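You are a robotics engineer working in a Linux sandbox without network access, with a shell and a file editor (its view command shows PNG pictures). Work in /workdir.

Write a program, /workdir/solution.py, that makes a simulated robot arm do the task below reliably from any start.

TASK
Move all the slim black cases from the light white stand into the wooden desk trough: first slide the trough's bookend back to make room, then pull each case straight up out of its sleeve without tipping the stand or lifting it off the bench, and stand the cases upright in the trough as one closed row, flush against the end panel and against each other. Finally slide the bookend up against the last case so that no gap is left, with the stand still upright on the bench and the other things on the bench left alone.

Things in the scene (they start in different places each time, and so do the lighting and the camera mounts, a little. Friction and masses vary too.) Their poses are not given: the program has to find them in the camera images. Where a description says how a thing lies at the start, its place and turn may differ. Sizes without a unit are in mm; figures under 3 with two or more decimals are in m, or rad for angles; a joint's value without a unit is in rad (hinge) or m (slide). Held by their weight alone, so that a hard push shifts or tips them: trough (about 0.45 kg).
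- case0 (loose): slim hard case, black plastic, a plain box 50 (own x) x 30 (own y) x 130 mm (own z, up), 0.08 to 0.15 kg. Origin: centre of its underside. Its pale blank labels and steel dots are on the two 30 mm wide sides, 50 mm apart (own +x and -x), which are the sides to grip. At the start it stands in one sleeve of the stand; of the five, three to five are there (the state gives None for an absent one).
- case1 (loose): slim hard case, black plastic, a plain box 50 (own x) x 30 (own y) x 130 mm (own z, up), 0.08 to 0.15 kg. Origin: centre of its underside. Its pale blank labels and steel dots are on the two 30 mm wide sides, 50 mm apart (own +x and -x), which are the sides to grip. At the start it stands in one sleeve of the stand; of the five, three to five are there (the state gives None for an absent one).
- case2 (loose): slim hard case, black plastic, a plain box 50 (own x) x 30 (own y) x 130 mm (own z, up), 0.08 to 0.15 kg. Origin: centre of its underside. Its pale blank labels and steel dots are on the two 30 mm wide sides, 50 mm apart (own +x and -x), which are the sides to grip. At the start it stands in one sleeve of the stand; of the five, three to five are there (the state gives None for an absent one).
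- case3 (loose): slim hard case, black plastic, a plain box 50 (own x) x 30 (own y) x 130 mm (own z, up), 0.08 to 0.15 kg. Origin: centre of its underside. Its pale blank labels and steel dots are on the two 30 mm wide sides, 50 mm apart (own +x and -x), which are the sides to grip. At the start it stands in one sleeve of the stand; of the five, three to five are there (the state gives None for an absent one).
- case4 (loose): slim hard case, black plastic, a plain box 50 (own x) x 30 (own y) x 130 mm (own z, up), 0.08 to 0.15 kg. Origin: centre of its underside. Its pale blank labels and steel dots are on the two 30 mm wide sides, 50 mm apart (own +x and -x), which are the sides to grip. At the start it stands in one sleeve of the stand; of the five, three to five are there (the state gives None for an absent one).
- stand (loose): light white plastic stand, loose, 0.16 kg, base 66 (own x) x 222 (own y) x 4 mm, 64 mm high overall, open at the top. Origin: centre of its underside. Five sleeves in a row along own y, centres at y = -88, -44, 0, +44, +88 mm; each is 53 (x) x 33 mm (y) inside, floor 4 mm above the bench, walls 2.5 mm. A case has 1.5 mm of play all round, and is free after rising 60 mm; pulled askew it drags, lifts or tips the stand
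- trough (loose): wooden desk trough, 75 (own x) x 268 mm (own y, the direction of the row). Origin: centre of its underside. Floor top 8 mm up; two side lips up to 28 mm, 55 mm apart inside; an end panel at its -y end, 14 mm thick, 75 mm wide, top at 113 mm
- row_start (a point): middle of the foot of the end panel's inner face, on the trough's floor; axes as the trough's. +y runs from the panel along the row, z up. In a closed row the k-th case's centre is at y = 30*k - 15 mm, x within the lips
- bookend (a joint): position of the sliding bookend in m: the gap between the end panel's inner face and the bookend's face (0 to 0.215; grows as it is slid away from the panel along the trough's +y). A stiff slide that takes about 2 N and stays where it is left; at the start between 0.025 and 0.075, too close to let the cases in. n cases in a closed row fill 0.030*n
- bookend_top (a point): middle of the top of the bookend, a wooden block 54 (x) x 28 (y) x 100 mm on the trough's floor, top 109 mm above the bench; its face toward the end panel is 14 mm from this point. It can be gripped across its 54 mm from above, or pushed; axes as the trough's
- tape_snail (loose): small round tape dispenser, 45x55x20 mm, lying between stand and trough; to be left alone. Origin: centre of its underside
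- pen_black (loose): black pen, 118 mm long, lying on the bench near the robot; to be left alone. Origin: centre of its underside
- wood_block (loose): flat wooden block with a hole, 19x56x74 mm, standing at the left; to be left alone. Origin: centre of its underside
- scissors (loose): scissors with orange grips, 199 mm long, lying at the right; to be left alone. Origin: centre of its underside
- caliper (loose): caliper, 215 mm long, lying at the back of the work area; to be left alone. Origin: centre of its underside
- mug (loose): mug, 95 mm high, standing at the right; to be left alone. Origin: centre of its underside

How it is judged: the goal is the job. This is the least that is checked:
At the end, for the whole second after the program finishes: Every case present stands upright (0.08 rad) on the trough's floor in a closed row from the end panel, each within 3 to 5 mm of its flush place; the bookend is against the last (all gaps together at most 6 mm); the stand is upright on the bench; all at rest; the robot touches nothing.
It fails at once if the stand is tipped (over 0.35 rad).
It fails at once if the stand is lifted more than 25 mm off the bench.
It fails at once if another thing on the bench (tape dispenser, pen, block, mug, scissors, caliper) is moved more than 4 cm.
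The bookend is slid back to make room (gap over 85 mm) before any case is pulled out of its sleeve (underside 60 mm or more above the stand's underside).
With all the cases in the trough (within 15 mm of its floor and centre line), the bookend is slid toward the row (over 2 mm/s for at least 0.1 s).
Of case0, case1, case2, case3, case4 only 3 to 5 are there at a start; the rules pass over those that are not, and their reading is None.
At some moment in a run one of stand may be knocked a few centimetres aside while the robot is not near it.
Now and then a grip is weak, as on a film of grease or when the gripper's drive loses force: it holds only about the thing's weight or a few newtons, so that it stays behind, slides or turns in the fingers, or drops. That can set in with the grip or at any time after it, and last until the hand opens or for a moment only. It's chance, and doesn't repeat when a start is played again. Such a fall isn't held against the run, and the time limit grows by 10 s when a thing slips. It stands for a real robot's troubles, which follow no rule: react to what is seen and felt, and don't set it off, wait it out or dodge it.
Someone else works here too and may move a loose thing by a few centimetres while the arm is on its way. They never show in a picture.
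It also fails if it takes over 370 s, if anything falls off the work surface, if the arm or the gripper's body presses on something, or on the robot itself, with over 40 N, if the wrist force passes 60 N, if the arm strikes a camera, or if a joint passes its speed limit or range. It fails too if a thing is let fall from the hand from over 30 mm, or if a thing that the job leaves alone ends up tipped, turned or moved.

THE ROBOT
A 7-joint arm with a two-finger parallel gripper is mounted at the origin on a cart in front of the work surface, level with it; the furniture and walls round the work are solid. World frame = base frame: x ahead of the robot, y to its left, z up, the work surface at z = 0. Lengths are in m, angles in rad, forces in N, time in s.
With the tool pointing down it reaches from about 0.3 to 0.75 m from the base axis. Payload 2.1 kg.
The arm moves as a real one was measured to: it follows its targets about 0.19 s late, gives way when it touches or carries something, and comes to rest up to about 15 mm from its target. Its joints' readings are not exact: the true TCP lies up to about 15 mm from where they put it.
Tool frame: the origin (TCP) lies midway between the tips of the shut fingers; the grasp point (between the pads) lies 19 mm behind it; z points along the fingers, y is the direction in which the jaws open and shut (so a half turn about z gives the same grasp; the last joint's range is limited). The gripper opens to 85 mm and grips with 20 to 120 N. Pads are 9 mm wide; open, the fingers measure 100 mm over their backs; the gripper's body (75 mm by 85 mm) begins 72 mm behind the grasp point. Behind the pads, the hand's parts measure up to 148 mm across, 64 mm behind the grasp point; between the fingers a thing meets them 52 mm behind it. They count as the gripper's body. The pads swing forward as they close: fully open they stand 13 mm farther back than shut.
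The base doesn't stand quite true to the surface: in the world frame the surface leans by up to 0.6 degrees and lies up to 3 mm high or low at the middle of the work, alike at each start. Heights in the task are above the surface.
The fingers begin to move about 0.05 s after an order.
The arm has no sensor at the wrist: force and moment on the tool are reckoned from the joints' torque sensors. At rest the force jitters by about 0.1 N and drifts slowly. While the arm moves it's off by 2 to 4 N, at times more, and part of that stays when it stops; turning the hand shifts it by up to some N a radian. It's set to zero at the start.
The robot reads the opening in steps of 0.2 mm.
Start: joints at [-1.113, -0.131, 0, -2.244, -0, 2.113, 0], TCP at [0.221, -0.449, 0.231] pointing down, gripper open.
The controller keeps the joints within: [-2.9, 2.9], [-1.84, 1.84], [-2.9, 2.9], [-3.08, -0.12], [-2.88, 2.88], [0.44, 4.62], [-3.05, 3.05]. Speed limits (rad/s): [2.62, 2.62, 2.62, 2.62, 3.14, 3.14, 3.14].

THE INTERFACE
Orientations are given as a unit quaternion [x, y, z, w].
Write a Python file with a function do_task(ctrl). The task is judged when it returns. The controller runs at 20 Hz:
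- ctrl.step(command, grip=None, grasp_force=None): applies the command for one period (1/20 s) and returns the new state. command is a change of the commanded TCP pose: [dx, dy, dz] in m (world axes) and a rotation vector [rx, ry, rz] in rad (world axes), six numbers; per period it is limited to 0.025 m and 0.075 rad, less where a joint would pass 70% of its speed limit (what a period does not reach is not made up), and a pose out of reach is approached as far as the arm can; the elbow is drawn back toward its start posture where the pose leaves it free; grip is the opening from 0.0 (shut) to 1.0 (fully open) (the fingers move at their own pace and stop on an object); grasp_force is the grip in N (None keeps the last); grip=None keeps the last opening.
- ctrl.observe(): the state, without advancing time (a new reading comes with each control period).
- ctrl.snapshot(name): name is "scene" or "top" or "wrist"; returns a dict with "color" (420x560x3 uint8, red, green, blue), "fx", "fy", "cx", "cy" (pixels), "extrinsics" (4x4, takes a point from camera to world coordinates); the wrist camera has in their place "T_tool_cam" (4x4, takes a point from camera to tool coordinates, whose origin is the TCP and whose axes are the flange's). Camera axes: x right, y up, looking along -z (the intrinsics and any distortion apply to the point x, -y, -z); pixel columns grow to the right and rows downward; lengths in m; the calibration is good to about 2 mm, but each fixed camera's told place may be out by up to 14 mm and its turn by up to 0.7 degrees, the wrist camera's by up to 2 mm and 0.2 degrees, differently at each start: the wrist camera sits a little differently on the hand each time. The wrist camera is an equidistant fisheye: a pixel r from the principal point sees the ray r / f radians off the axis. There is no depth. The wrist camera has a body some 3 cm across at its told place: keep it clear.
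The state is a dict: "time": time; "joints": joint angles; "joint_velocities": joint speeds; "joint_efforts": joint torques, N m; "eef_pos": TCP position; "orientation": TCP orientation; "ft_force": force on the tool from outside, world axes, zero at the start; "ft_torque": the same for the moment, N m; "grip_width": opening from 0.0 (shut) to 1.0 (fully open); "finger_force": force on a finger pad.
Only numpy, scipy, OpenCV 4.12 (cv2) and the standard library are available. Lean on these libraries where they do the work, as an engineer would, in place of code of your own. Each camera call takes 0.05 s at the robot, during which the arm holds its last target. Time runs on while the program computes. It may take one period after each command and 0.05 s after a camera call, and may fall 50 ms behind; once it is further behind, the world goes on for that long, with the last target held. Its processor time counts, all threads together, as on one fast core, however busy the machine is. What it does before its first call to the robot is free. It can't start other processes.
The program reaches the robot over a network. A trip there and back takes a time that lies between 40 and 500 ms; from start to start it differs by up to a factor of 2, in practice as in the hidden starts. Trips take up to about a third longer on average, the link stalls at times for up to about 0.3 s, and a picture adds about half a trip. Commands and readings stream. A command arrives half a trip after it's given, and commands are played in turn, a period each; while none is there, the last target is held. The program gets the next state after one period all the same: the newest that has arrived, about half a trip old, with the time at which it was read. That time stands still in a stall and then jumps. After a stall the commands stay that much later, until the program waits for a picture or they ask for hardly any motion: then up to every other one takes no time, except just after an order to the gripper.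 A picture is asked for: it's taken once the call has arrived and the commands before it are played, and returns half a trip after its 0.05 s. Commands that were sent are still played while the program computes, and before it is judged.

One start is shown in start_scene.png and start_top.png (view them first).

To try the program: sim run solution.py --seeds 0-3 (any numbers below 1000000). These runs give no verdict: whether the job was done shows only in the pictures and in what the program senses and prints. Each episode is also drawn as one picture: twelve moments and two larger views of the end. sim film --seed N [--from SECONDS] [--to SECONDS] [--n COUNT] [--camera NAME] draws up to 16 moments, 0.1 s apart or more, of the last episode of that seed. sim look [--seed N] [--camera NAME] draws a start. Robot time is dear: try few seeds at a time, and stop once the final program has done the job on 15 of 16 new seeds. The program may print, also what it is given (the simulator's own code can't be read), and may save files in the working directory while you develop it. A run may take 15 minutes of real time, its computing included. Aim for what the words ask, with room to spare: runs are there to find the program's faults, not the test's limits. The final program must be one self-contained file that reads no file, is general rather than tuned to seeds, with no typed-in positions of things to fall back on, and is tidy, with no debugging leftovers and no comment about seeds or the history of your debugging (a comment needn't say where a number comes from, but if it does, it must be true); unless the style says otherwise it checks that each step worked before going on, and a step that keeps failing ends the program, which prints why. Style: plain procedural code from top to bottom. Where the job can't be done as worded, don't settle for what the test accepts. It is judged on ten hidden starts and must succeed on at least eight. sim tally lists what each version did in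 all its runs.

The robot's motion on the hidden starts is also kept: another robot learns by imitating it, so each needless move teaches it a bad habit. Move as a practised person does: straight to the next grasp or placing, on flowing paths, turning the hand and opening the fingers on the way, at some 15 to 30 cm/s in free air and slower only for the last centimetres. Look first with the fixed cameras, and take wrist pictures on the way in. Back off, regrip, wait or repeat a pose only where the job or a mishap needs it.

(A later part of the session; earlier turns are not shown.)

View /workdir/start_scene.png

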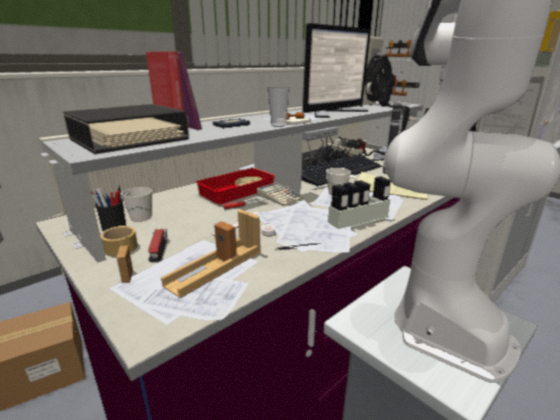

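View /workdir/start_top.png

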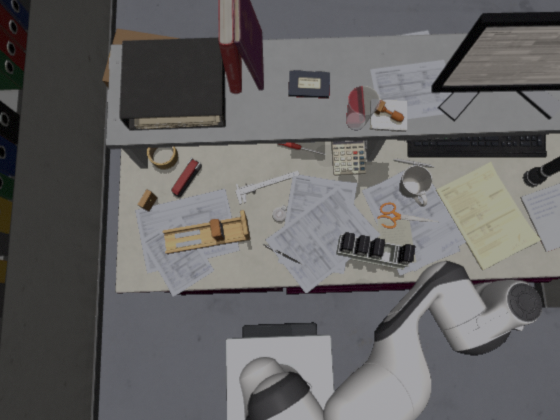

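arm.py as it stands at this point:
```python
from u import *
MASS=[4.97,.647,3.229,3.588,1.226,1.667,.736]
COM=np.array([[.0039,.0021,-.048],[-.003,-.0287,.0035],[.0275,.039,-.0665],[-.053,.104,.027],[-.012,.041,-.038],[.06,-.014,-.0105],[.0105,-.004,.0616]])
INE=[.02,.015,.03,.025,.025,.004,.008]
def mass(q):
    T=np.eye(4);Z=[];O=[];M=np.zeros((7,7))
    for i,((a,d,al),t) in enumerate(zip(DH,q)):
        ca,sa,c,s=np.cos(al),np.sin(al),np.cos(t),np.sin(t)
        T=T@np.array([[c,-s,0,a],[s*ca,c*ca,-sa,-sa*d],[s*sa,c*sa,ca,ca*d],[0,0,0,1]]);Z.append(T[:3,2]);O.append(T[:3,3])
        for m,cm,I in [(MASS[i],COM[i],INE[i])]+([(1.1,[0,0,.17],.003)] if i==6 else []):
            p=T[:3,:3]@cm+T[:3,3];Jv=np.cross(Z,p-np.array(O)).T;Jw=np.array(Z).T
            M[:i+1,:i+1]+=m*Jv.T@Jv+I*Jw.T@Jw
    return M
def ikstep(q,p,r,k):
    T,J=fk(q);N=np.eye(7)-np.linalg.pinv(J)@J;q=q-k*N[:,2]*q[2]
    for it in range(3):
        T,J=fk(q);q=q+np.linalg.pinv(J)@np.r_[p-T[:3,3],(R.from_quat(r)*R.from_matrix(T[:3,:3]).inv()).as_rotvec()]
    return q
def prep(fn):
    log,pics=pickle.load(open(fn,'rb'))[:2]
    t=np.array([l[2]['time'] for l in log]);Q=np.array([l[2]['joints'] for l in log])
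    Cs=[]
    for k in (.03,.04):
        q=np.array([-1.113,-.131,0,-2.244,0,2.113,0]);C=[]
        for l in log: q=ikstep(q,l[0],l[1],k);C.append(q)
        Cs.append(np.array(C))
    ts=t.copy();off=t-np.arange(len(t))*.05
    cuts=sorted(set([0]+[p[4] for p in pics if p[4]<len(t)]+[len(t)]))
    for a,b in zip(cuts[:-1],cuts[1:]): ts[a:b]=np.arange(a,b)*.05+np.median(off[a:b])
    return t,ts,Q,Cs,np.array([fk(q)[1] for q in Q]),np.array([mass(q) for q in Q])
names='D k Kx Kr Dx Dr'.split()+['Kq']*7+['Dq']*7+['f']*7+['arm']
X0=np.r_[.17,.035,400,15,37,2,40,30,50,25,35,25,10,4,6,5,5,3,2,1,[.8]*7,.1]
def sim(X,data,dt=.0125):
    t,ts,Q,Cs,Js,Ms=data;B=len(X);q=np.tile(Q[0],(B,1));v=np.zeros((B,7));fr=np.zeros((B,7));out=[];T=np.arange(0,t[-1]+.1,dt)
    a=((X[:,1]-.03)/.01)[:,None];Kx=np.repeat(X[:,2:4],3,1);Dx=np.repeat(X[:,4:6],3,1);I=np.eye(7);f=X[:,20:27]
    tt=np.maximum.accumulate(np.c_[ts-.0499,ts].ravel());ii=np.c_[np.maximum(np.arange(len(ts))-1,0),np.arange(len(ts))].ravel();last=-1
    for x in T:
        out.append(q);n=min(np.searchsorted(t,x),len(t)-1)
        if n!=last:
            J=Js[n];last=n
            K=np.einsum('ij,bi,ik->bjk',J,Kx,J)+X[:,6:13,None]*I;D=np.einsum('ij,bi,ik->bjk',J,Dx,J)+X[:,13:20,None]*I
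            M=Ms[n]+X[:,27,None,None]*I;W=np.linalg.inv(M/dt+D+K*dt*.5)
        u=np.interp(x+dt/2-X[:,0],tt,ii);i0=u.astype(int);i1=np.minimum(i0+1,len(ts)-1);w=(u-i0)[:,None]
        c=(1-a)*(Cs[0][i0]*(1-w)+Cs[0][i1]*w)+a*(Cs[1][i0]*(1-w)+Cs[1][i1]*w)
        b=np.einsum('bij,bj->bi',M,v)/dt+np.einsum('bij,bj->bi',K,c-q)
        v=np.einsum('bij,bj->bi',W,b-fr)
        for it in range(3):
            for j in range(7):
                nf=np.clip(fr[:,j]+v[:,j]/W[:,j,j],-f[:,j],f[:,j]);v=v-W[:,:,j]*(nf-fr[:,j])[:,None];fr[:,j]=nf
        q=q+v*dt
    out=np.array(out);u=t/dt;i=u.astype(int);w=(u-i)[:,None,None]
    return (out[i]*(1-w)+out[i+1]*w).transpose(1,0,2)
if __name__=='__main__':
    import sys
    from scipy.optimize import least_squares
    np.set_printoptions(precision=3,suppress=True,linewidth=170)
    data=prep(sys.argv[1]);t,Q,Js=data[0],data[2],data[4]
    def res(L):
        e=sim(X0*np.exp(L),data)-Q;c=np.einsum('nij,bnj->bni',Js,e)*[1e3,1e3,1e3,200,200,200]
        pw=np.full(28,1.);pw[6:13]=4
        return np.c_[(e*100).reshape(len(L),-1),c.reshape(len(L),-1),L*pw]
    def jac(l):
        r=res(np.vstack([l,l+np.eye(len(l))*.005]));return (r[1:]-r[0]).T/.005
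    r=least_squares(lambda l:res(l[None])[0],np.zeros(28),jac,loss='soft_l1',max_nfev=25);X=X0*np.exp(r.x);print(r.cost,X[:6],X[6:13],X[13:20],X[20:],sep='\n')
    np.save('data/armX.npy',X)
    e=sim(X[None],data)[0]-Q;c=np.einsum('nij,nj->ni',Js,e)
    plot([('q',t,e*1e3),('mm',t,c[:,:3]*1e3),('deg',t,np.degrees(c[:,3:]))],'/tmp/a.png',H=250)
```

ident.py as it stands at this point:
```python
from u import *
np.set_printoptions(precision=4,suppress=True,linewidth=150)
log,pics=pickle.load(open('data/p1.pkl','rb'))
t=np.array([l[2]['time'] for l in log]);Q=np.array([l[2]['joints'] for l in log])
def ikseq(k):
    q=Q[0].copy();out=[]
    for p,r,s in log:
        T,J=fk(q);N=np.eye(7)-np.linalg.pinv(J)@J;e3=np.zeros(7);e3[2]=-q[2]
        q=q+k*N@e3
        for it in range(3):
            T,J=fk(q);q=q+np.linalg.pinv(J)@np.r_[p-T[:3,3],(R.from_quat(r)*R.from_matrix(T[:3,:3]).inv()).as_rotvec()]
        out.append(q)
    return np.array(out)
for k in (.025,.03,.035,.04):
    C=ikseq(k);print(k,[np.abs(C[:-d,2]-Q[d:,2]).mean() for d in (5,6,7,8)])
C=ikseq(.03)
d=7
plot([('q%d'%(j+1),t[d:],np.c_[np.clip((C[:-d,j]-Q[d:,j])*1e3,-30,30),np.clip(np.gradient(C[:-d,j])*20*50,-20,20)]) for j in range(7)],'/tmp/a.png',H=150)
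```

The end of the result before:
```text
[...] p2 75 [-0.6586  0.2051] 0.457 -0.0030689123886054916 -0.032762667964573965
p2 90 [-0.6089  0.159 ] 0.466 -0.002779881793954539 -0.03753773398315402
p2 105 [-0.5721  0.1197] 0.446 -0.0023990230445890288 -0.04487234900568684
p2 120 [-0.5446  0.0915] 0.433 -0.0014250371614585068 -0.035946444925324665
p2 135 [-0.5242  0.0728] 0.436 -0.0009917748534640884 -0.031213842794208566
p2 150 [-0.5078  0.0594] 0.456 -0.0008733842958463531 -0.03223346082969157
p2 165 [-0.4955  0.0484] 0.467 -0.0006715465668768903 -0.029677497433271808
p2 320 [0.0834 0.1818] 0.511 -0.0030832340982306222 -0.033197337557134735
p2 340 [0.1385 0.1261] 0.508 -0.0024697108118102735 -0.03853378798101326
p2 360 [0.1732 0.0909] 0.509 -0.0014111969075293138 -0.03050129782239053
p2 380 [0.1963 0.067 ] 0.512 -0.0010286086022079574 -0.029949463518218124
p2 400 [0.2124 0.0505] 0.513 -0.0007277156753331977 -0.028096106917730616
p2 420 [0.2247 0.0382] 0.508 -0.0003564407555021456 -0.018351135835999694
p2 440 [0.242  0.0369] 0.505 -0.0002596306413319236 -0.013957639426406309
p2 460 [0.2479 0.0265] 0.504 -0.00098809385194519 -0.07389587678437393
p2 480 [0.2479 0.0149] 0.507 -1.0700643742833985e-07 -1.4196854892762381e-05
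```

```bash
cd /workdir; python3 - <<'E'
s=open('arm.py').read()
s=s.replace("np.einsum('bij,bj->bi',K,c-q)","np.einsum('bij,bj->bi',K,c-q)+X[:,28:35]+X[:,35:38]@J[:3]")
s=s.replace("x+dt/2-X[:,0]","x+dt/2-X[:,0]-(X[:,38] if x>13 else 0)")
s=s[:s.index("if __name__")]+'''
if __name__=='__main__':
    import sys
    from scipy.optimize import least_squares
    np.set_printoptions(precision=3,suppress=True,linewidth=170)
    data=prep(sys.argv[1]);t,Q,Js=data[0],data[2],data[4]
    X0[0]=.25;X0[20:27]=[.6,1,.6,1,.8,.8,.2];X0[2]=float(sys.argv[2])
    def mk(L): return np.c_[X0*np.exp(L[:,:28]),L[:,28:38],L[:,38:]*.1]
    def res(L):
        e=sim(mk(L),data)-Q;c=np.einsum('nij,bnj->bni',Js,e)*[1e3,1e3,1e3,200,200,200]*2
        pw=np.full(39,1.);pw[6:13]=float(sys.argv[3])
        return np.c_[(e*[30,200,30,200,200,200,100]).reshape(len(L),-1),c.reshape(len(L),-1),L*pw]
    def jac(l):
        r=res(np.vstack([l,l+np.eye(len(l))*.005]));return (r[1:]-r[0]).T/.005
    r=least_squares(lambda l:res(l[None])[0],np.zeros(39),jac,loss='soft_l1',max_nfev=40);X=mk(r.x[None])[0];print(sys.argv,r.cost,X[:6],X[6:13],X[13:20],X[20:28],X[28:],sep='\\n')
    np.save('data/armX_%s_%s.npy'%(sys.argv[1][5:7],sys.argv[3]),X)
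    e=sim(X[None],data)[0]-Q;c=np.einsum('nij,nj->ni',Js,e)
    plot([('q',t,e*1e3),('mm',t,c[:,:3]*1e3),('deg',t,np.degrees(c[:,3:]))],'/tmp/a_%s_%s.png'%(sys.argv[1][5:7],sys.argv[3]),H=250)
'''
open('arm.py','w').write(s)
E
export OMP_NUM_THREADS=1; for a in "data/p1.pkl 400 100" "data/p2.pkl 400 100" "data/p2.pkl 750 3" "data/p1.pkl 750 3"; do python3 arm.py $a > "/tmp/o_${a//[\/ ]/_}" & done; wait; cat /tmp/o_*
```

View /tmp/a_p2_100.png

```text
['arm.py', 'data/p1.pkl', '400', '100']
2466.5785164254203
[  0.252   0.036 305.821  13.363  28.687   1.934]
[42.413 40.058 50.306 16.948 37.919 31.161 10.659]
[8.197 8.322 6.973 3.269 2.241 0.598 1.283]
[0.302 0.864 0.599 0.854 1.222 1.238 0.336 0.032]
[-0.454  0.847 -0.611 -0.516 -0.432 -0.008  0.002  1.255  1.049  0.501  0.034]
['arm.py', 'data/p1.pkl', '750', '3']
1554.4344614085244
[  0.274   0.035 467.109  12.872   6.796   1.39 ]
[1304.308  104.057  458.211   32.945  464.124  100.186    5.314]
[126.993  19.892  46.428  10.009   4.63    5.18    0.664]
[10.777  1.792  1.986  1.582 10.473  2.696  0.246  0.005]
[ 0.709  1.379  0.478 -0.706 -1.934 -0.052  0.008  2.419  1.254  0.45   0.029]
['arm.py', 'data/p2.pkl', '400', '100']
1963.861307222671
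[  0.265   0.037 195.325   5.991  21.324   1.019]
[131.767  36.009 133.7    16.201  35.739  29.657  10.   ]
[18.856  8.03  28.425  5.098  6.59   4.285  1.745]
[1.22  0.751 0.308 0.421 1.024 0.944 0.238 0.181]
[ 0.844  0.739 -0.466 -0.242 -0.368  0.122 -0.013  0.174  0.236  0.649 -0.001]
['arm.py', 'data/p2.pkl', '750', '3']
1324.1802730326567
[  0.317   0.036 307.307   7.147  20.94    0.79 ]
[3245.107   67.453 3452.984   15.397  542.686   53.24     8.111]
[264.554  12.147 367.18    5.179  60.921   5.311   1.094]
[18.055  1.166  5.58   0.587  9.404  1.606  0.207  0.01 ]
[11.41   0.73  -5.729  1.464 -1.522  1.511 -0.001 -4.282  0.876  0.836 -0.002]
```

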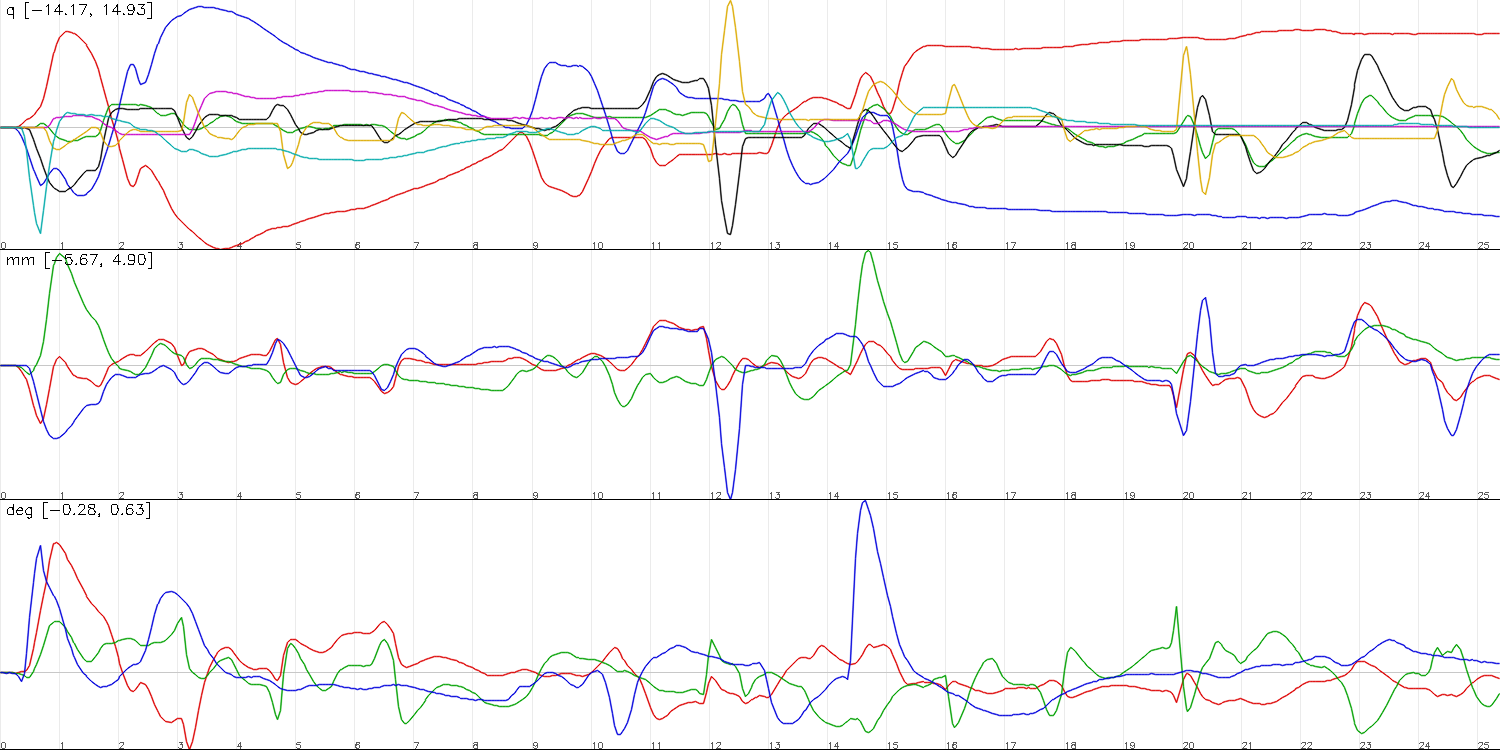

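```bash
cd /workdir; python3 - <<'E'
s=open('arm.py').read()
s=s.replace("q=q-k*N[:,2]*q[2]","q=q+N@(k*(Q0-q))").replace("def ikstep","Q0=np.array([-1.113,-.131,0,-2.244,0,2.113,0]);KN=np.array([0,0,.035,0,0,0,0])\ndef ikstep")
s=s.replace("for k in (.03,.04):","for k in np.vstack([KN,KN+np.eye(7)*.001]):")
s=s.replace("c=(1-a)*(Cs[0][i0]*(1-w)+Cs[0][i1]*w)+a*(Cs[1][i0]*(1-w)+Cs[1][i1]*w)","c=CB[np.arange(B),i0]*(1-w)+CB[np.arange(B),i1]*w")
s=s.replace("    a=((X","    CB=Cs[0]+np.einsum('bk,knj->bnj',X[:,39:46],np.array(Cs[1:])-Cs[0])\n    a=((X")
s=s.replace("M=Ms[n]+","M=Ms[n]*(X[:,1,None,None]/.035)+").replace("L[:,38:]*.1]","L[:,38:39]*.1,L[:,39:]*3]").replace("full(39","full(46").replace("zeros(39","zeros(46")
open('arm.py','w').write(s)
E
export OMP_NUM_THREADS=1; rm /tmp/o_*; for a in "data/p1.pkl 400 100" "data/p2.pkl 400 100" "data/p2.pkl 400 10" "data/p1.pkl 400 10"; do python3 arm.py $a > "/tmp/o_${a//[\/ ]/_}" & done; wait; cat /tmp/o_*
```

View /tmp/a_p2_100.png

```text
['arm.py', 'data/p1.pkl', '400', '10']
1612.8354120789086
[  0.271   0.012 149.237   6.736   1.886   0.773]
[232.127  33.933 138.26   12.16  142.063  30.47    3.552]
[25.491  6.465 15.217  3.397  2.904  1.546  0.418]
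[1.885 0.603 0.665 0.534 3.25  0.872 0.14  0.012]
[-0.16   0.637  0.147 -0.397 -0.617 -0.055  0.003  0.838  0.442  0.488  0.03   0.011  0.037 -0.725  0.     0.018 -0.001  0.898]
['arm.py', 'data/p1.pkl', '400', '100']
2017.5952404786271
[  0.273   0.012 144.05    9.293   3.806   1.213]
[42.408 29.854 50.217 12.537 73.36  25.099  9.911]
[7.948 5.52  8.666 2.939 2.145 0.865 0.959]
[0.364 0.569 0.408 0.518 1.829 0.805 0.268 0.022]
[-0.173  0.734 -0.276 -0.489 -0.449 -0.066 -0.005  0.788  0.487  0.712  0.035  0.056  0.009  0.484  0.     0.016 -0.001  0.845]
['arm.py', 'data/p2.pkl', '400', '10']
1311.1864525690535
[  0.313   0.013 119.36    3.392   8.018   0.453]
[1070.924   26.191 1228.331    6.764  184.764   20.842    9.603]
[ 93.182   4.858 134.932   2.233  21.979   2.139   1.16 ]
[5.849 0.459 2.078 0.239 3.27  0.639 0.188 0.035]
[ 4.104  0.272 -2.689  0.606 -0.472  0.612 -0.017 -1.744  0.353  0.32  -0.002  0.154  2.597 -2.604 -0.076 38.913  0.541 -1.379]
['arm.py', 'data/p2.pkl', '400', '100']
1754.9456076708832
[  0.287   0.017 118.032   2.914   9.516   0.486]
[94.501 26.199 99.431 10.346 35.042 24.927 10.015]
[12.345  5.472 18.219  3.36   5.136  3.25   1.431]
[0.784 0.488 0.194 0.267 0.868 0.737 0.202 0.131]
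[ 0.561  0.471 -0.326 -0.113 -0.273  0.12  -0.022  0.048  0.175  0.381 -0.002  0.153  0.549 -2.17  -0.042 45.079  0.479 -1.144]
```

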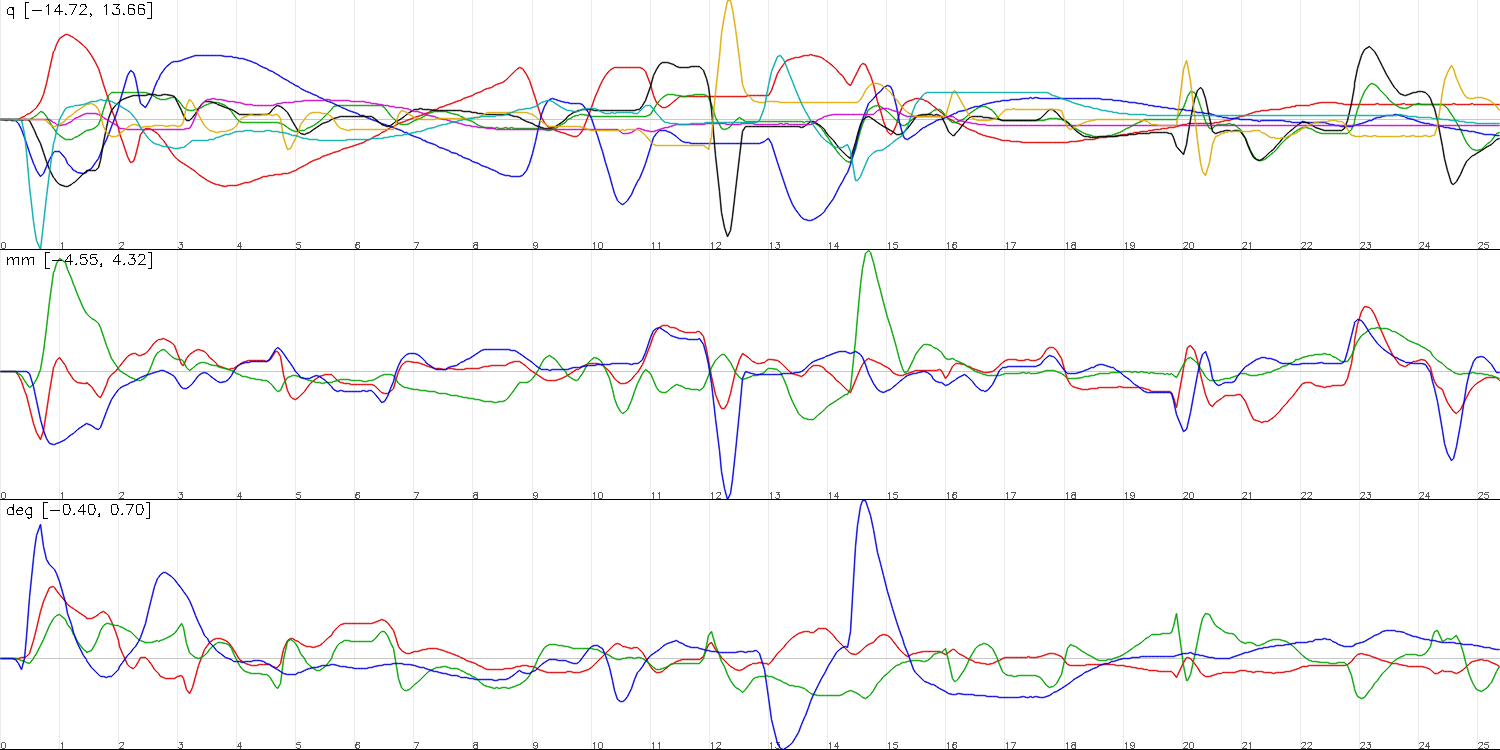

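```bash
cd /workdir; mkdir -p src; cat > src/a_head.py <<'E'
"""Move the slim cases from the stand into the desk trough and close the row."""
import cv2
import numpy as np
from scipy.optimize import least_squares
from scipy.spatial.transform import Rotation

cv2.setNumThreads(1)

# ---------------------------------------------------------------- the things

CASE_W, CASE_T, CASE_H = 0.050, 0.030, 0.130
SLEEVES = np.array([-0.088, -0.044, 0.0, 0.044, 0.088])
STAND_FLOOR, STAND_H = 0.004, 0.064
ROW_START, TROUGH_FLOOR, LIP_H = -0.120, 0.008, 0.028
BOOKEND_W, BOOKEND_T, BOOKEND_TOP = 0.054, 0.028, 0.109


def box(x, y, z, radius=0.0, shade=None, slides=False):
    """A rounded box. shade names the picture layer in which it stands out."""
    span = np.array([x, y, z], float)
    return dict(mid=span.mean(1), half=np.ptp(span, axis=1) / 2, radius=radius,
                shade=shade, slides=slides)


def case_box(y=0.0, z=0.0, shade="dark"):
    return box((-CASE_W / 2, CASE_W / 2), (y - CASE_T / 2, y + CASE_T / 2),
               (z, z + CASE_H), 0.003, shade)


def row_y(k):
    """Centre of the k-th place of the closed row (from 0), in the trough's frame."""
    return ROW_START + CASE_T * (k + 0.5)


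def trough_boxes(gap, placed=0):
    face = ROW_START + gap
    return [box((-0.0275, 0.0275), (ROW_START, 0.134), (0, TROUGH_FLOOR), 0.001, "wood"),
            box((-0.0375, -0.0275), (ROW_START, 0.134), (0, LIP_H), 0.003, "wood"),
            box((0.0275, 0.0375), (ROW_START, 0.134), (0, LIP_H), 0.003, "wood"),
            box((-0.0375, 0.0375), (-0.134, ROW_START), (0, 0.113), 0.004, "wood"),
            box((-BOOKEND_W / 2, BOOKEND_W / 2), (face, face + BOOKEND_T),
                (0.009, BOOKEND_TOP), 0.003, "wood", slides=True),
            ] + [case_box(row_y(k), TROUGH_FLOOR, None) for k in range(placed)]


def stand_boxes(filled):
    return [box((-0.029, 0.029), (-0.107, 0.107), (0, STAND_H), 0.0, "pale")
            ] + [case_box(SLEEVES[i], STAND_FLOOR) for i in filled]


def hand_boxes(opening):
    """What the hand hides from the wrist camera, in the tool frame."""
    inner, tip = 0.0425 * opening - 0.002, 0.003 - 0.013 * opening ** 2
    boxes = [box((-0.042, 0.042), (-0.08, 0.08), (-0.16, -0.088)),
             box((-0.022, 0.022), (-0.08, 0.08), (-0.16, -0.068))]
    for side in (-1, 1):
        boxes += [box((-0.008, 0.008), side * np.array([inner, inner + 0.016]), (-0.07, tip)),
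                  box((-0.021, 0.021), side * np.array([inner, inner + 0.05]), (-0.09, tip - 0.036))]
    return boxes


# ---------------------------------------------------------------- geometry

def frame(position=(0, 0, 0), turn=(0, 0, 0)):
    """A 4x4 pose from a position and a rotation vector."""
    pose = np.eye(4)
    pose[:3, :3] = cv2.Rodrigues(np.array(turn, float))[0]
    pose[:3, 3] = position
    return pose


def apply(pose, points):
    return np.asarray(points) @ pose[:3, :3].T + pose[:3, 3]


def heading(pose):
    return np.arctan2(pose[1, 0], pose[0, 0])


def nudged(pose, twist):
    """The pose shifted and turned about its own origin, in world axes."""
    out = frame(pose[:3, 3] + twist[:3], twist[3:])
    out[:3, :3] = out[:3, :3] @ pose[:3, :3]
    return out


def twist_between(start, end):
    turn = Rotation.from_matrix(end[:3, :3] @ start[:3, :3].T).as_rotvec()
    return np.r_[end[:3, 3] - start[:3, 3], turn]


def tool_pose(state):
    return frame(state["eef_pos"], Rotation.from_quat(state["orientation"]).as_rotvec())


E
cat > src/b_vision.py <<'E'
# ---------------------------------------------------------------- pictures

def make_view(shot, state):
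    """A picture with its camera's pose and the layers that the things stand out in."""
    color = shot["color"].astype(np.float32)
    soft = cv2.GaussianBlur(color, (0, 0), 0.7)
    total = soft.sum(2)
    light = np.log((total + 30) / (np.percentile(total[::4, ::4], 75) + 30))
    view = dict(color=soft, focal=np.array([shot["fx"], shot["fy"]]),
                centre=np.array([shot["cx"], shot["cy"]]), fisheye="T_tool_cam" in shot,
                wood=(soft[..., 0] - soft[..., 2]) / (total + 40) * 4,
                dark=-light / 1.5, pale=light / 1.5, tool=tool_pose(state), hidden_by=[])
    if view["fisheye"]:
        view["pose"] = view["tool"] @ shot["T_tool_cam"]
        view["hidden_by"] = [(view["tool"], hand_boxes(state["grip_width"]))]
    else:
        view["pose"] = np.array(shot["extrinsics"])
    return view


def project(view, points):
    local = (points - view["pose"][:3, 3]) @ view["pose"][:3, :3] * [1, -1, -1]
    if view["fisheye"]:
        off_axis = np.hypot(local[..., 0], local[..., 1]) + 1e-12
        scale = np.arctan2(off_axis, local[..., 2]) / off_axis
    else:
        scale = 1 / local[..., 2]
    return local[..., :2] * scale[..., None] * view["focal"] + view["centre"]


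def sample(image, pixels):
    return cv2.remap(image, pixels.astype(np.float32), None, cv2.INTER_LINEAR,
                     borderMode=cv2.BORDER_REPLICATE)


def in_picture(view, pixels, margin=4):
    size = np.array(view["color"].shape[1::-1])
    return np.all((pixels > margin) & (pixels < size - margin), axis=-1)


def blocked(view, points, bodies, beyond=0.0):
    """Which points have a box on their sight line, up to `beyond` m behind them."""
    hit = np.zeros(len(points), bool)
    for pose, boxes in bodies:
        back = np.linalg.inv(pose)
        eye = apply(back, view["pose"][:3, 3])
        rays = apply(back, points) - eye + 1e-9
        reach = 1 + beyond / np.linalg.norm(rays, axis=1)
        for b in boxes:
            half = b["half"] - 0.6 * b["radius"] - 1e-4
            lo, hi = (b["mid"] - half - eye) / rays, (b["mid"] + half - eye) / rays
            enter, leave = np.minimum(lo, hi).max(1), np.maximum(lo, hi).min(1)
            hit |= (enter < leave) & (enter < reach) & (leave > 0)
    return hit


def outline(view, pose, boxes, others, spacing):
    """Visible points of the boxes' silhouettes: body points, outward directions, box numbers."""
    eye = apply(np.linalg.inv(pose), view["pose"][:3, 3])
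    points, outward, owner = [], [], []
    for number, b in enumerate(boxes):
        if b["shade"] is None:
            continue
        core, seen_from = b["half"] - b["radius"], eye - b["mid"]
        for along, i, j in ((0, 1, 2), (1, 2, 0), (2, 0, 1)):
            for si, sj in ((1, 1), (1, -1), (-1, 1), (-1, -1)):
                if (si * seen_from[i] > core[i]) == (sj * seen_from[j] > core[j]):
                    continue
                edge = np.zeros((max(2, int(2 * core[along] / spacing)), 3))
                edge[:, along] = np.linspace(-1, 1, len(edge)) * (core[along] - 0.001)
                edge[:, i], edge[:, j] = si * core[i], sj * core[j]
                normal = np.zeros(3)
                normal[i], normal[j] = seen_from[j] - sj * core[j], si * core[i] - seen_from[i]
                normal *= np.sign(si * normal[i] + sj * normal[j]) / np.linalg.norm(normal)
                points.append(b["mid"] + edge + b["radius"] * normal)
                outward.append(np.tile(np.r_[normal, np.eye(3)[along]], (len(edge), 1)))
                owner.append(np.full(len(edge), number))
    points, outward, owner = np.vstack(points), np.vstack(outward), np.concatenate(owner)
    world, just_outside = apply(pose, points), apply(pose, points + 0.0015 * outward[:, :3])
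    bodies = [(pose, boxes)] + others + view["hidden_by"]
    keep = in_picture(view, project(view, world)) & ~blocked(view, just_outside, bodies)
    keep &= ~blocked(view, apply(pose, points - 0.0015 * outward[:, :3]), bodies, -0.012)
    # An edge against a background of its own colour does not show.
    for shade in ("wood", "dark"):
        mine = np.array([b["shade"] == shade and not b["slides"] for b in boxes])[owner]
        alike = [(p, [b for b in bs if (b["shade"] or "dark") == shade]) for p, bs in bodies]
        keep[mine] &= ~blocked(view, just_outside[mine], alike, 1.0)
    return points[keep], outward[keep], owner[keep]


def find_edges(view, pose, boxes, others, reach, spacing):
    """Look for each outline point's edge within `reach` pixels along its normal."""
    points, outward, owner = outline(view, pose, boxes, others, spacing)
    if not len(points):
        return points, np.zeros((0, 2)), np.zeros((0, 2)), owner, np.zeros(0, bool)
    pixels = project(view, apply(pose, points))
    tangent = project(view, apply(pose, points + 1e-4 * outward[:, 3:])) - pixels
    tangent /= np.linalg.norm(tangent, axis=1, keepdims=True)
    normal = tangent[:, ::-1] * [1, -1]
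    out = project(view, apply(pose, points + 1e-4 * outward[:, :3])) - pixels
    normal *= np.sign((normal * out).sum(1, keepdims=True))
    offsets = np.arange(-reach - 1.5, reach + 1.6, 0.5)
    line = pixels[:, None] + offsets[:, None] * normal[:, None]

    def drop(image):
        profile = sum(sample(image, line + k * tangent[:, None]) for k in (-1.5, 0, 1.5)) / 3
        return profile[:, :-4] - profile[:, 4:]

    contrast = np.linalg.norm(drop(view["color"]), axis=2)
    shades = np.array([b["shade"] for b in boxes])[owner]
    step = np.zeros_like(contrast)
    for shade in set(shades):
        step[shades == shade] = drop(view[shade])[shades == shade]
    step[shades == "pale"] = np.abs(step[shades == "pale"])
    offsets = offsets[2:-2]
    peak = (contrast[:, 1:-1] >= contrast[:, :-2]) & (contrast[:, 1:-1] > contrast[:, 2:])
    merit = peak * np.clip(step[:, 1:-1], 0, 0.4) * np.exp(-0.5 * (offsets[1:-1] / reach) ** 2)
    rows, best = np.arange(len(points)), merit.argmax(1) + 1
    before, at, after = (contrast[rows, best + k] for k in (-1, 0, 1))
    shift = offsets[best] + 0.25 * (before - after) / np.minimum(before - 2 * at + after, -1e-6)
    found = (merit.max(1) > 0.05) & (at > 8)
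    return points, pixels + shift[:, None] * normal, normal, owner, found


def fit(view, pose, boxes, spread, others=(), reaches=(8, 4, 2, 2), spacing=0.004):
    """Fit a body to the picture's edges.

    spread: how far it may be from `pose`, in its own axes (x, y, z, three turns, slide).
    Returns the pose, the slide and, for each box, (matched points, visible points).
    """
    spread, others = np.array(spread), list(others)
    slides = np.array([b["slides"] for b in boxes])
    guess = np.zeros(7)

    def moved(guess):
        change = guess * spread
        return pose @ frame(change[:3], change[3:6]), change[6]

    for reach in reaches:
        now, slide = moved(guess)
        shifted = [dict(b, mid=b["mid"] + [0, slide * b["slides"], 0]) for b in boxes]
        points, edges, normal, owner, found = find_edges(view, now, shifted, others, reach, spacing)
        carried = slides[owner, None] * np.array([0, 1, 0])
        points = points - slide * carried

        def misfit(guess):
            now, slide = moved(guess)
            off = ((project(view, apply(now, points + slide * carried)) - edges) * normal).sum(1)
            return np.where(found, off, reach)

        def cost(guess):
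            off, scale = misfit(guess)[found], 0.2 * reach + 0.2
            return np.r_[np.sign(off) * scale * np.sqrt(np.log1p((off / scale) ** 2)), guess]

        guess = least_squares(cost, guess, method="lm", diff_step=None, max_nfev=5, ftol=1e-3).x
    matched = np.abs(misfit(guess)) < 1.0
    support = np.array([[matched[owner == k].sum(), (owner == k).sum()] for k in range(len(boxes))])
    return *moved(guess), support


def share(support):
    matched, visible = np.reshape(support, (-1, 2)).sum(0)
    return matched / max(visible, 10)


E
cat > vis.py <<'E'
import numpy as np, cv2, pickle, time, glob
np.set_printoptions(precision=4,suppress=True,linewidth=170)
exec(open('src/a_head.py').read()+open('src/b_vision.py').read())
def draw(view,bodies,Z=3,crop=(200,0,440,380),gamma=.6):
    x0,y0,x1,y1=crop
    im=cv2.resize((255*(view['color'][y0:y1,x0:x1,::-1]/255)**gamma).astype(np.uint8),None,fx=Z,fy=Z,interpolation=cv2.INTER_CUBIC)
    for k,(pose,boxes) in enumerate(bodies):
        pts,e,n,o,f=find_edges(view,pose,boxes,bodies[:k]+bodies[k+1:],2,.003)
        for p,q,ok in zip(project(view,apply(pose,pts)),e,f):
            good=ok and np.linalg.norm(p-q)<1
            cv2.circle(im,tuple((((p-[x0,y0])+.5)*Z-.5).round().astype(int).tolist()),1,(0,255,0) if good else (0,0,255),-1)
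    return im
def show(T): return np.r_[T[:3,3]*1e3,np.degrees([T[0,2],T[1,2],heading(T)])].round(1)
E
cat > t1.py <<'E'
from vis import *
log,pics=pickle.load(open('data/p1.pkl','rb'));ims=[]
for tag,c,s0,s1,n in pics:
    v=make_view(c,s1);t=time.time()
    if tag[0]=='t':
        P=frame([.484,-.28,0],[0,0,np.arctan2(.233,.11)-np.pi/2]);g=.07
        for rs in ((20,12,8),(8,4,2,2)):
            P,sl,sup=fit(v,P,trough_boxes(g),[.02,.02,.005,.01,.01,.1,.02],reaches=rs);g+=sl
        B=trough_boxes(g)
    else:
        P=frame([.541,.148,0],[0,0,np.arctan2(-.079,.195)-np.pi/2]);g=0;B=stand_boxes([1,2,3])
        for rs in ((20,12,8),(8,4,2,2)):
            P,sl,sup=fit(v,P,B,[.02,.02,.005,.01,.01,.1,.02],reaches=rs)
    print(tag,show(P),round(g*1e3,1),sup.tolist(),time.time()-t);ims.append(draw(v,[(P,B)],crop=(220,10,400,370)))
cv2.imwrite('/tmp/a.png',np.hstack([ims[i] for i in (2,4,6)]))
E
OMP_NUM_THREADS=1 python3 t1.py
```

View /tmp/a.png

```text
t_moving [ 479.1 -290.6   53.7    1.     2.3  -21.9] 82.1 [[66, 69], [0, 54], [41, 46], [0, 0], [55, 80]] 0.06348967552185059
t0 [ 474.  -293.    55.6    2.6    2.1  -20.8] 82.5 [[62, 65], [0, 53], [40, 45], [0, 0], [52, 72]] 0.05980706214904785
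t1 [ 487.  -285.1    6.7   -0.6    1.3  -20.7] 60.8 [[15, 57], [57, 57], [52, 52], [0, 0], [60, 65]] 0.05445551872253418
s0 [ 549.6  157.6   -3.7   -0.9    1.1 -110.7] 0.0 [[30, 33], [26, 38], [30, 32], [4, 16]] 0.047324419021606445
s1 [ 549.4  158.6   -0.3   -1.4    1.  -110.4] 0.0 [[29, 32], [19, 36], [30, 31], [0, 0]] 0.054808616638183594
t2 [ 484.4 -283.7    6.6   -0.7    1.3  -20.9] 60.3 [[0, 18], [32, 32], [30, 30], [75, 76], [50, 80]] 0.06054425239562988
t3 [ 484.6 -281.3    7.3    1.8   -0.1  -21. ] 34.2 [[1, 17], [20, 37], [30, 37], [42, 76], [7, 80]] 0.07135486602783203
```

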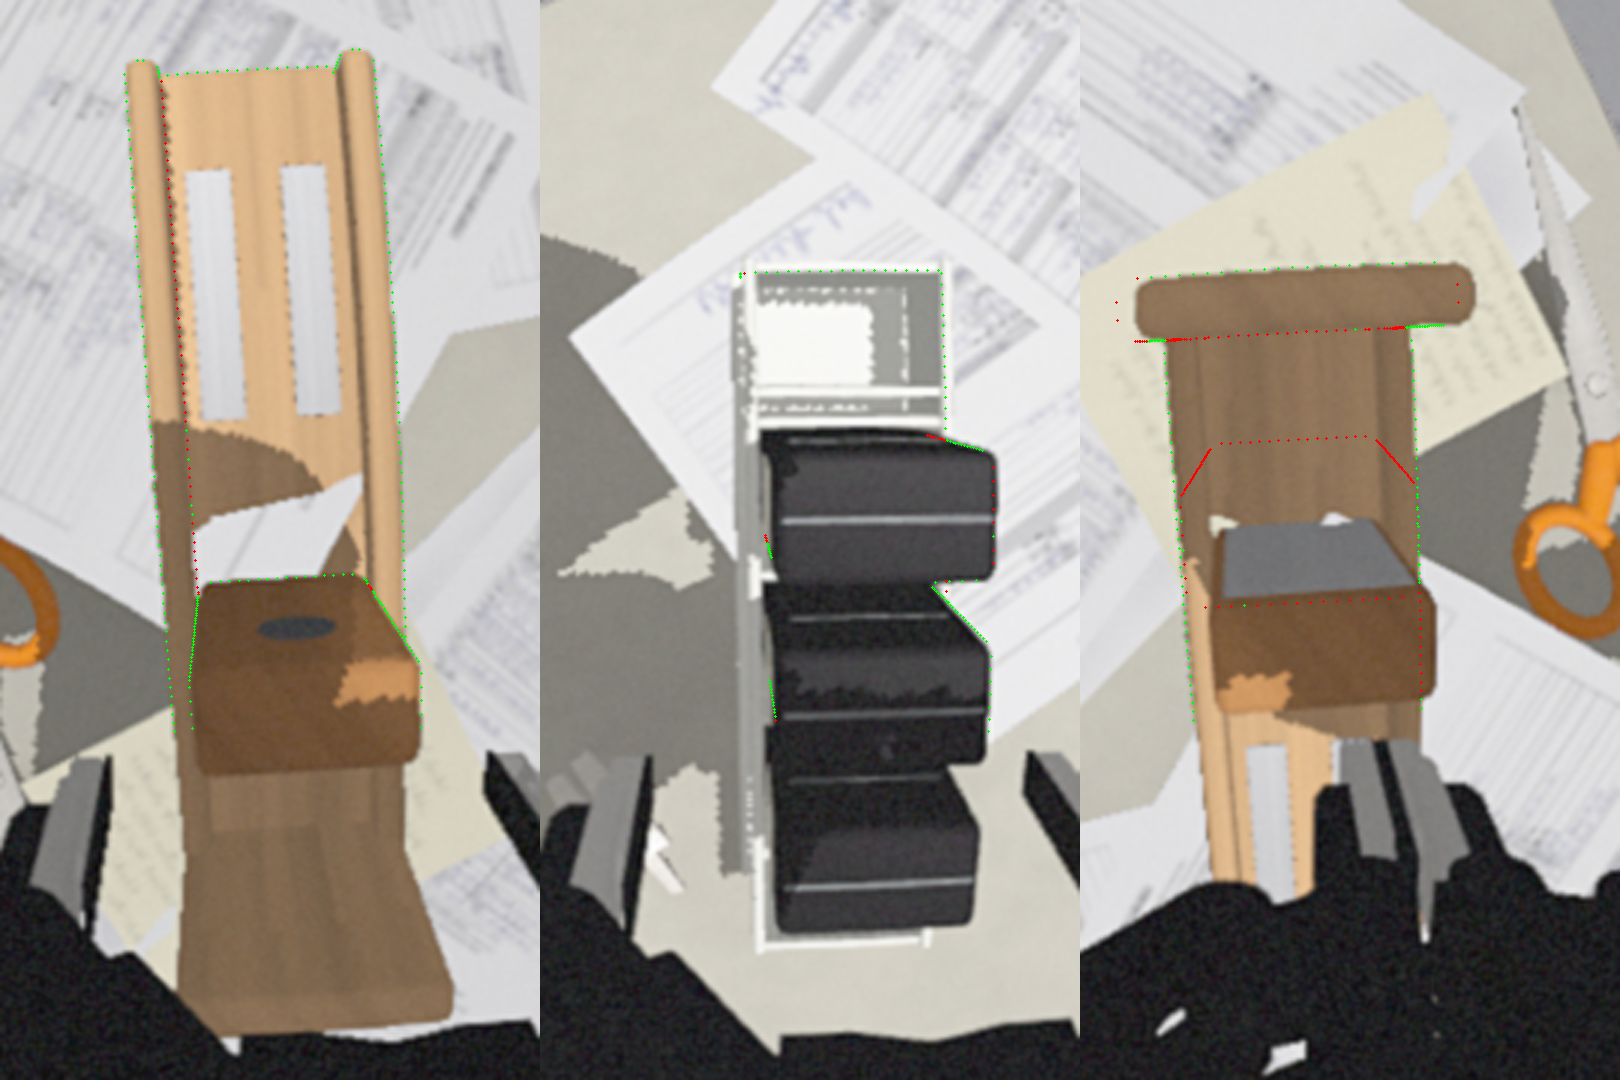

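```bash
cd /workdir; cat > t2.py <<'E'
from vis import *
log,pics=pickle.load(open('data/p1.pkl','rb'));ims=[]
def rect(v,P,o,a,b,na,nb,res=.00025):
    g=np.array(o)+np.arange(na)[None,:,None]*res*np.array(a)+np.arange(nb)[:,None,None]*res*np.array(b)
    im=(255*(sample(v['color'],project(v,apply(P,g)))[:,:,::-1]/255)**.6).astype(np.uint8).copy()
    im[::40,::4]=(255,0,0);im[::4,::40]=(255,0,0);return im
v=make_view(pics[2][1],pics[2][3]);P,sl,s=fit(v,frame([.487,-.2851,.0067],[0,0,np.radians(-20.7)]),trough_boxes(.0608),[.02,.02,.005,.01,.01,.1,.02],reaches=(4,2,2))
a=rect(v,P,[-.05,.14,.008],[1,0,0],[0,-1,0],400,1000)
v=make_view(pics[4][1],pics[4][3]);P,sl,s=fit(v,frame([.5494,.1586,0],[0,0,np.radians(-110.4)]),stand_boxes([1,2,3]),[.02,.02,.005,.01,.01,.1,.02],reaches=(4,2,2))
b=rect(v,P,[.05,-.12,.134],[-1,0,0],[0,1,0],400,1000);c=rect(v,P,[.05,-.12,.064],[-1,0,0],[0,1,0],400,1000)
d=rect(v,P,[.05,.029,.034],[-1,0,0],[0,0,1],400,1000)
cv2.imwrite('/tmp/a.png',np.hstack([a,b,c,d]))
ims=[]
for i in (1,4,6):
    v=make_view(pics[i][1],pics[i][3])
    ims.append(rect(v,v['tool'],[-.005,.1,.02],[0,-1,0],[0,0,-1],800,560)); print(pics[i][3]['grip_width'])
cv2.imwrite('/tmp/b.png',np.vstack(ims[:2]))
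E
python3 t2.py
```

View /tmp/a.png

View /tmp/b.png

```text
1.0001170960187353
0.8000936768149882
0.0
```

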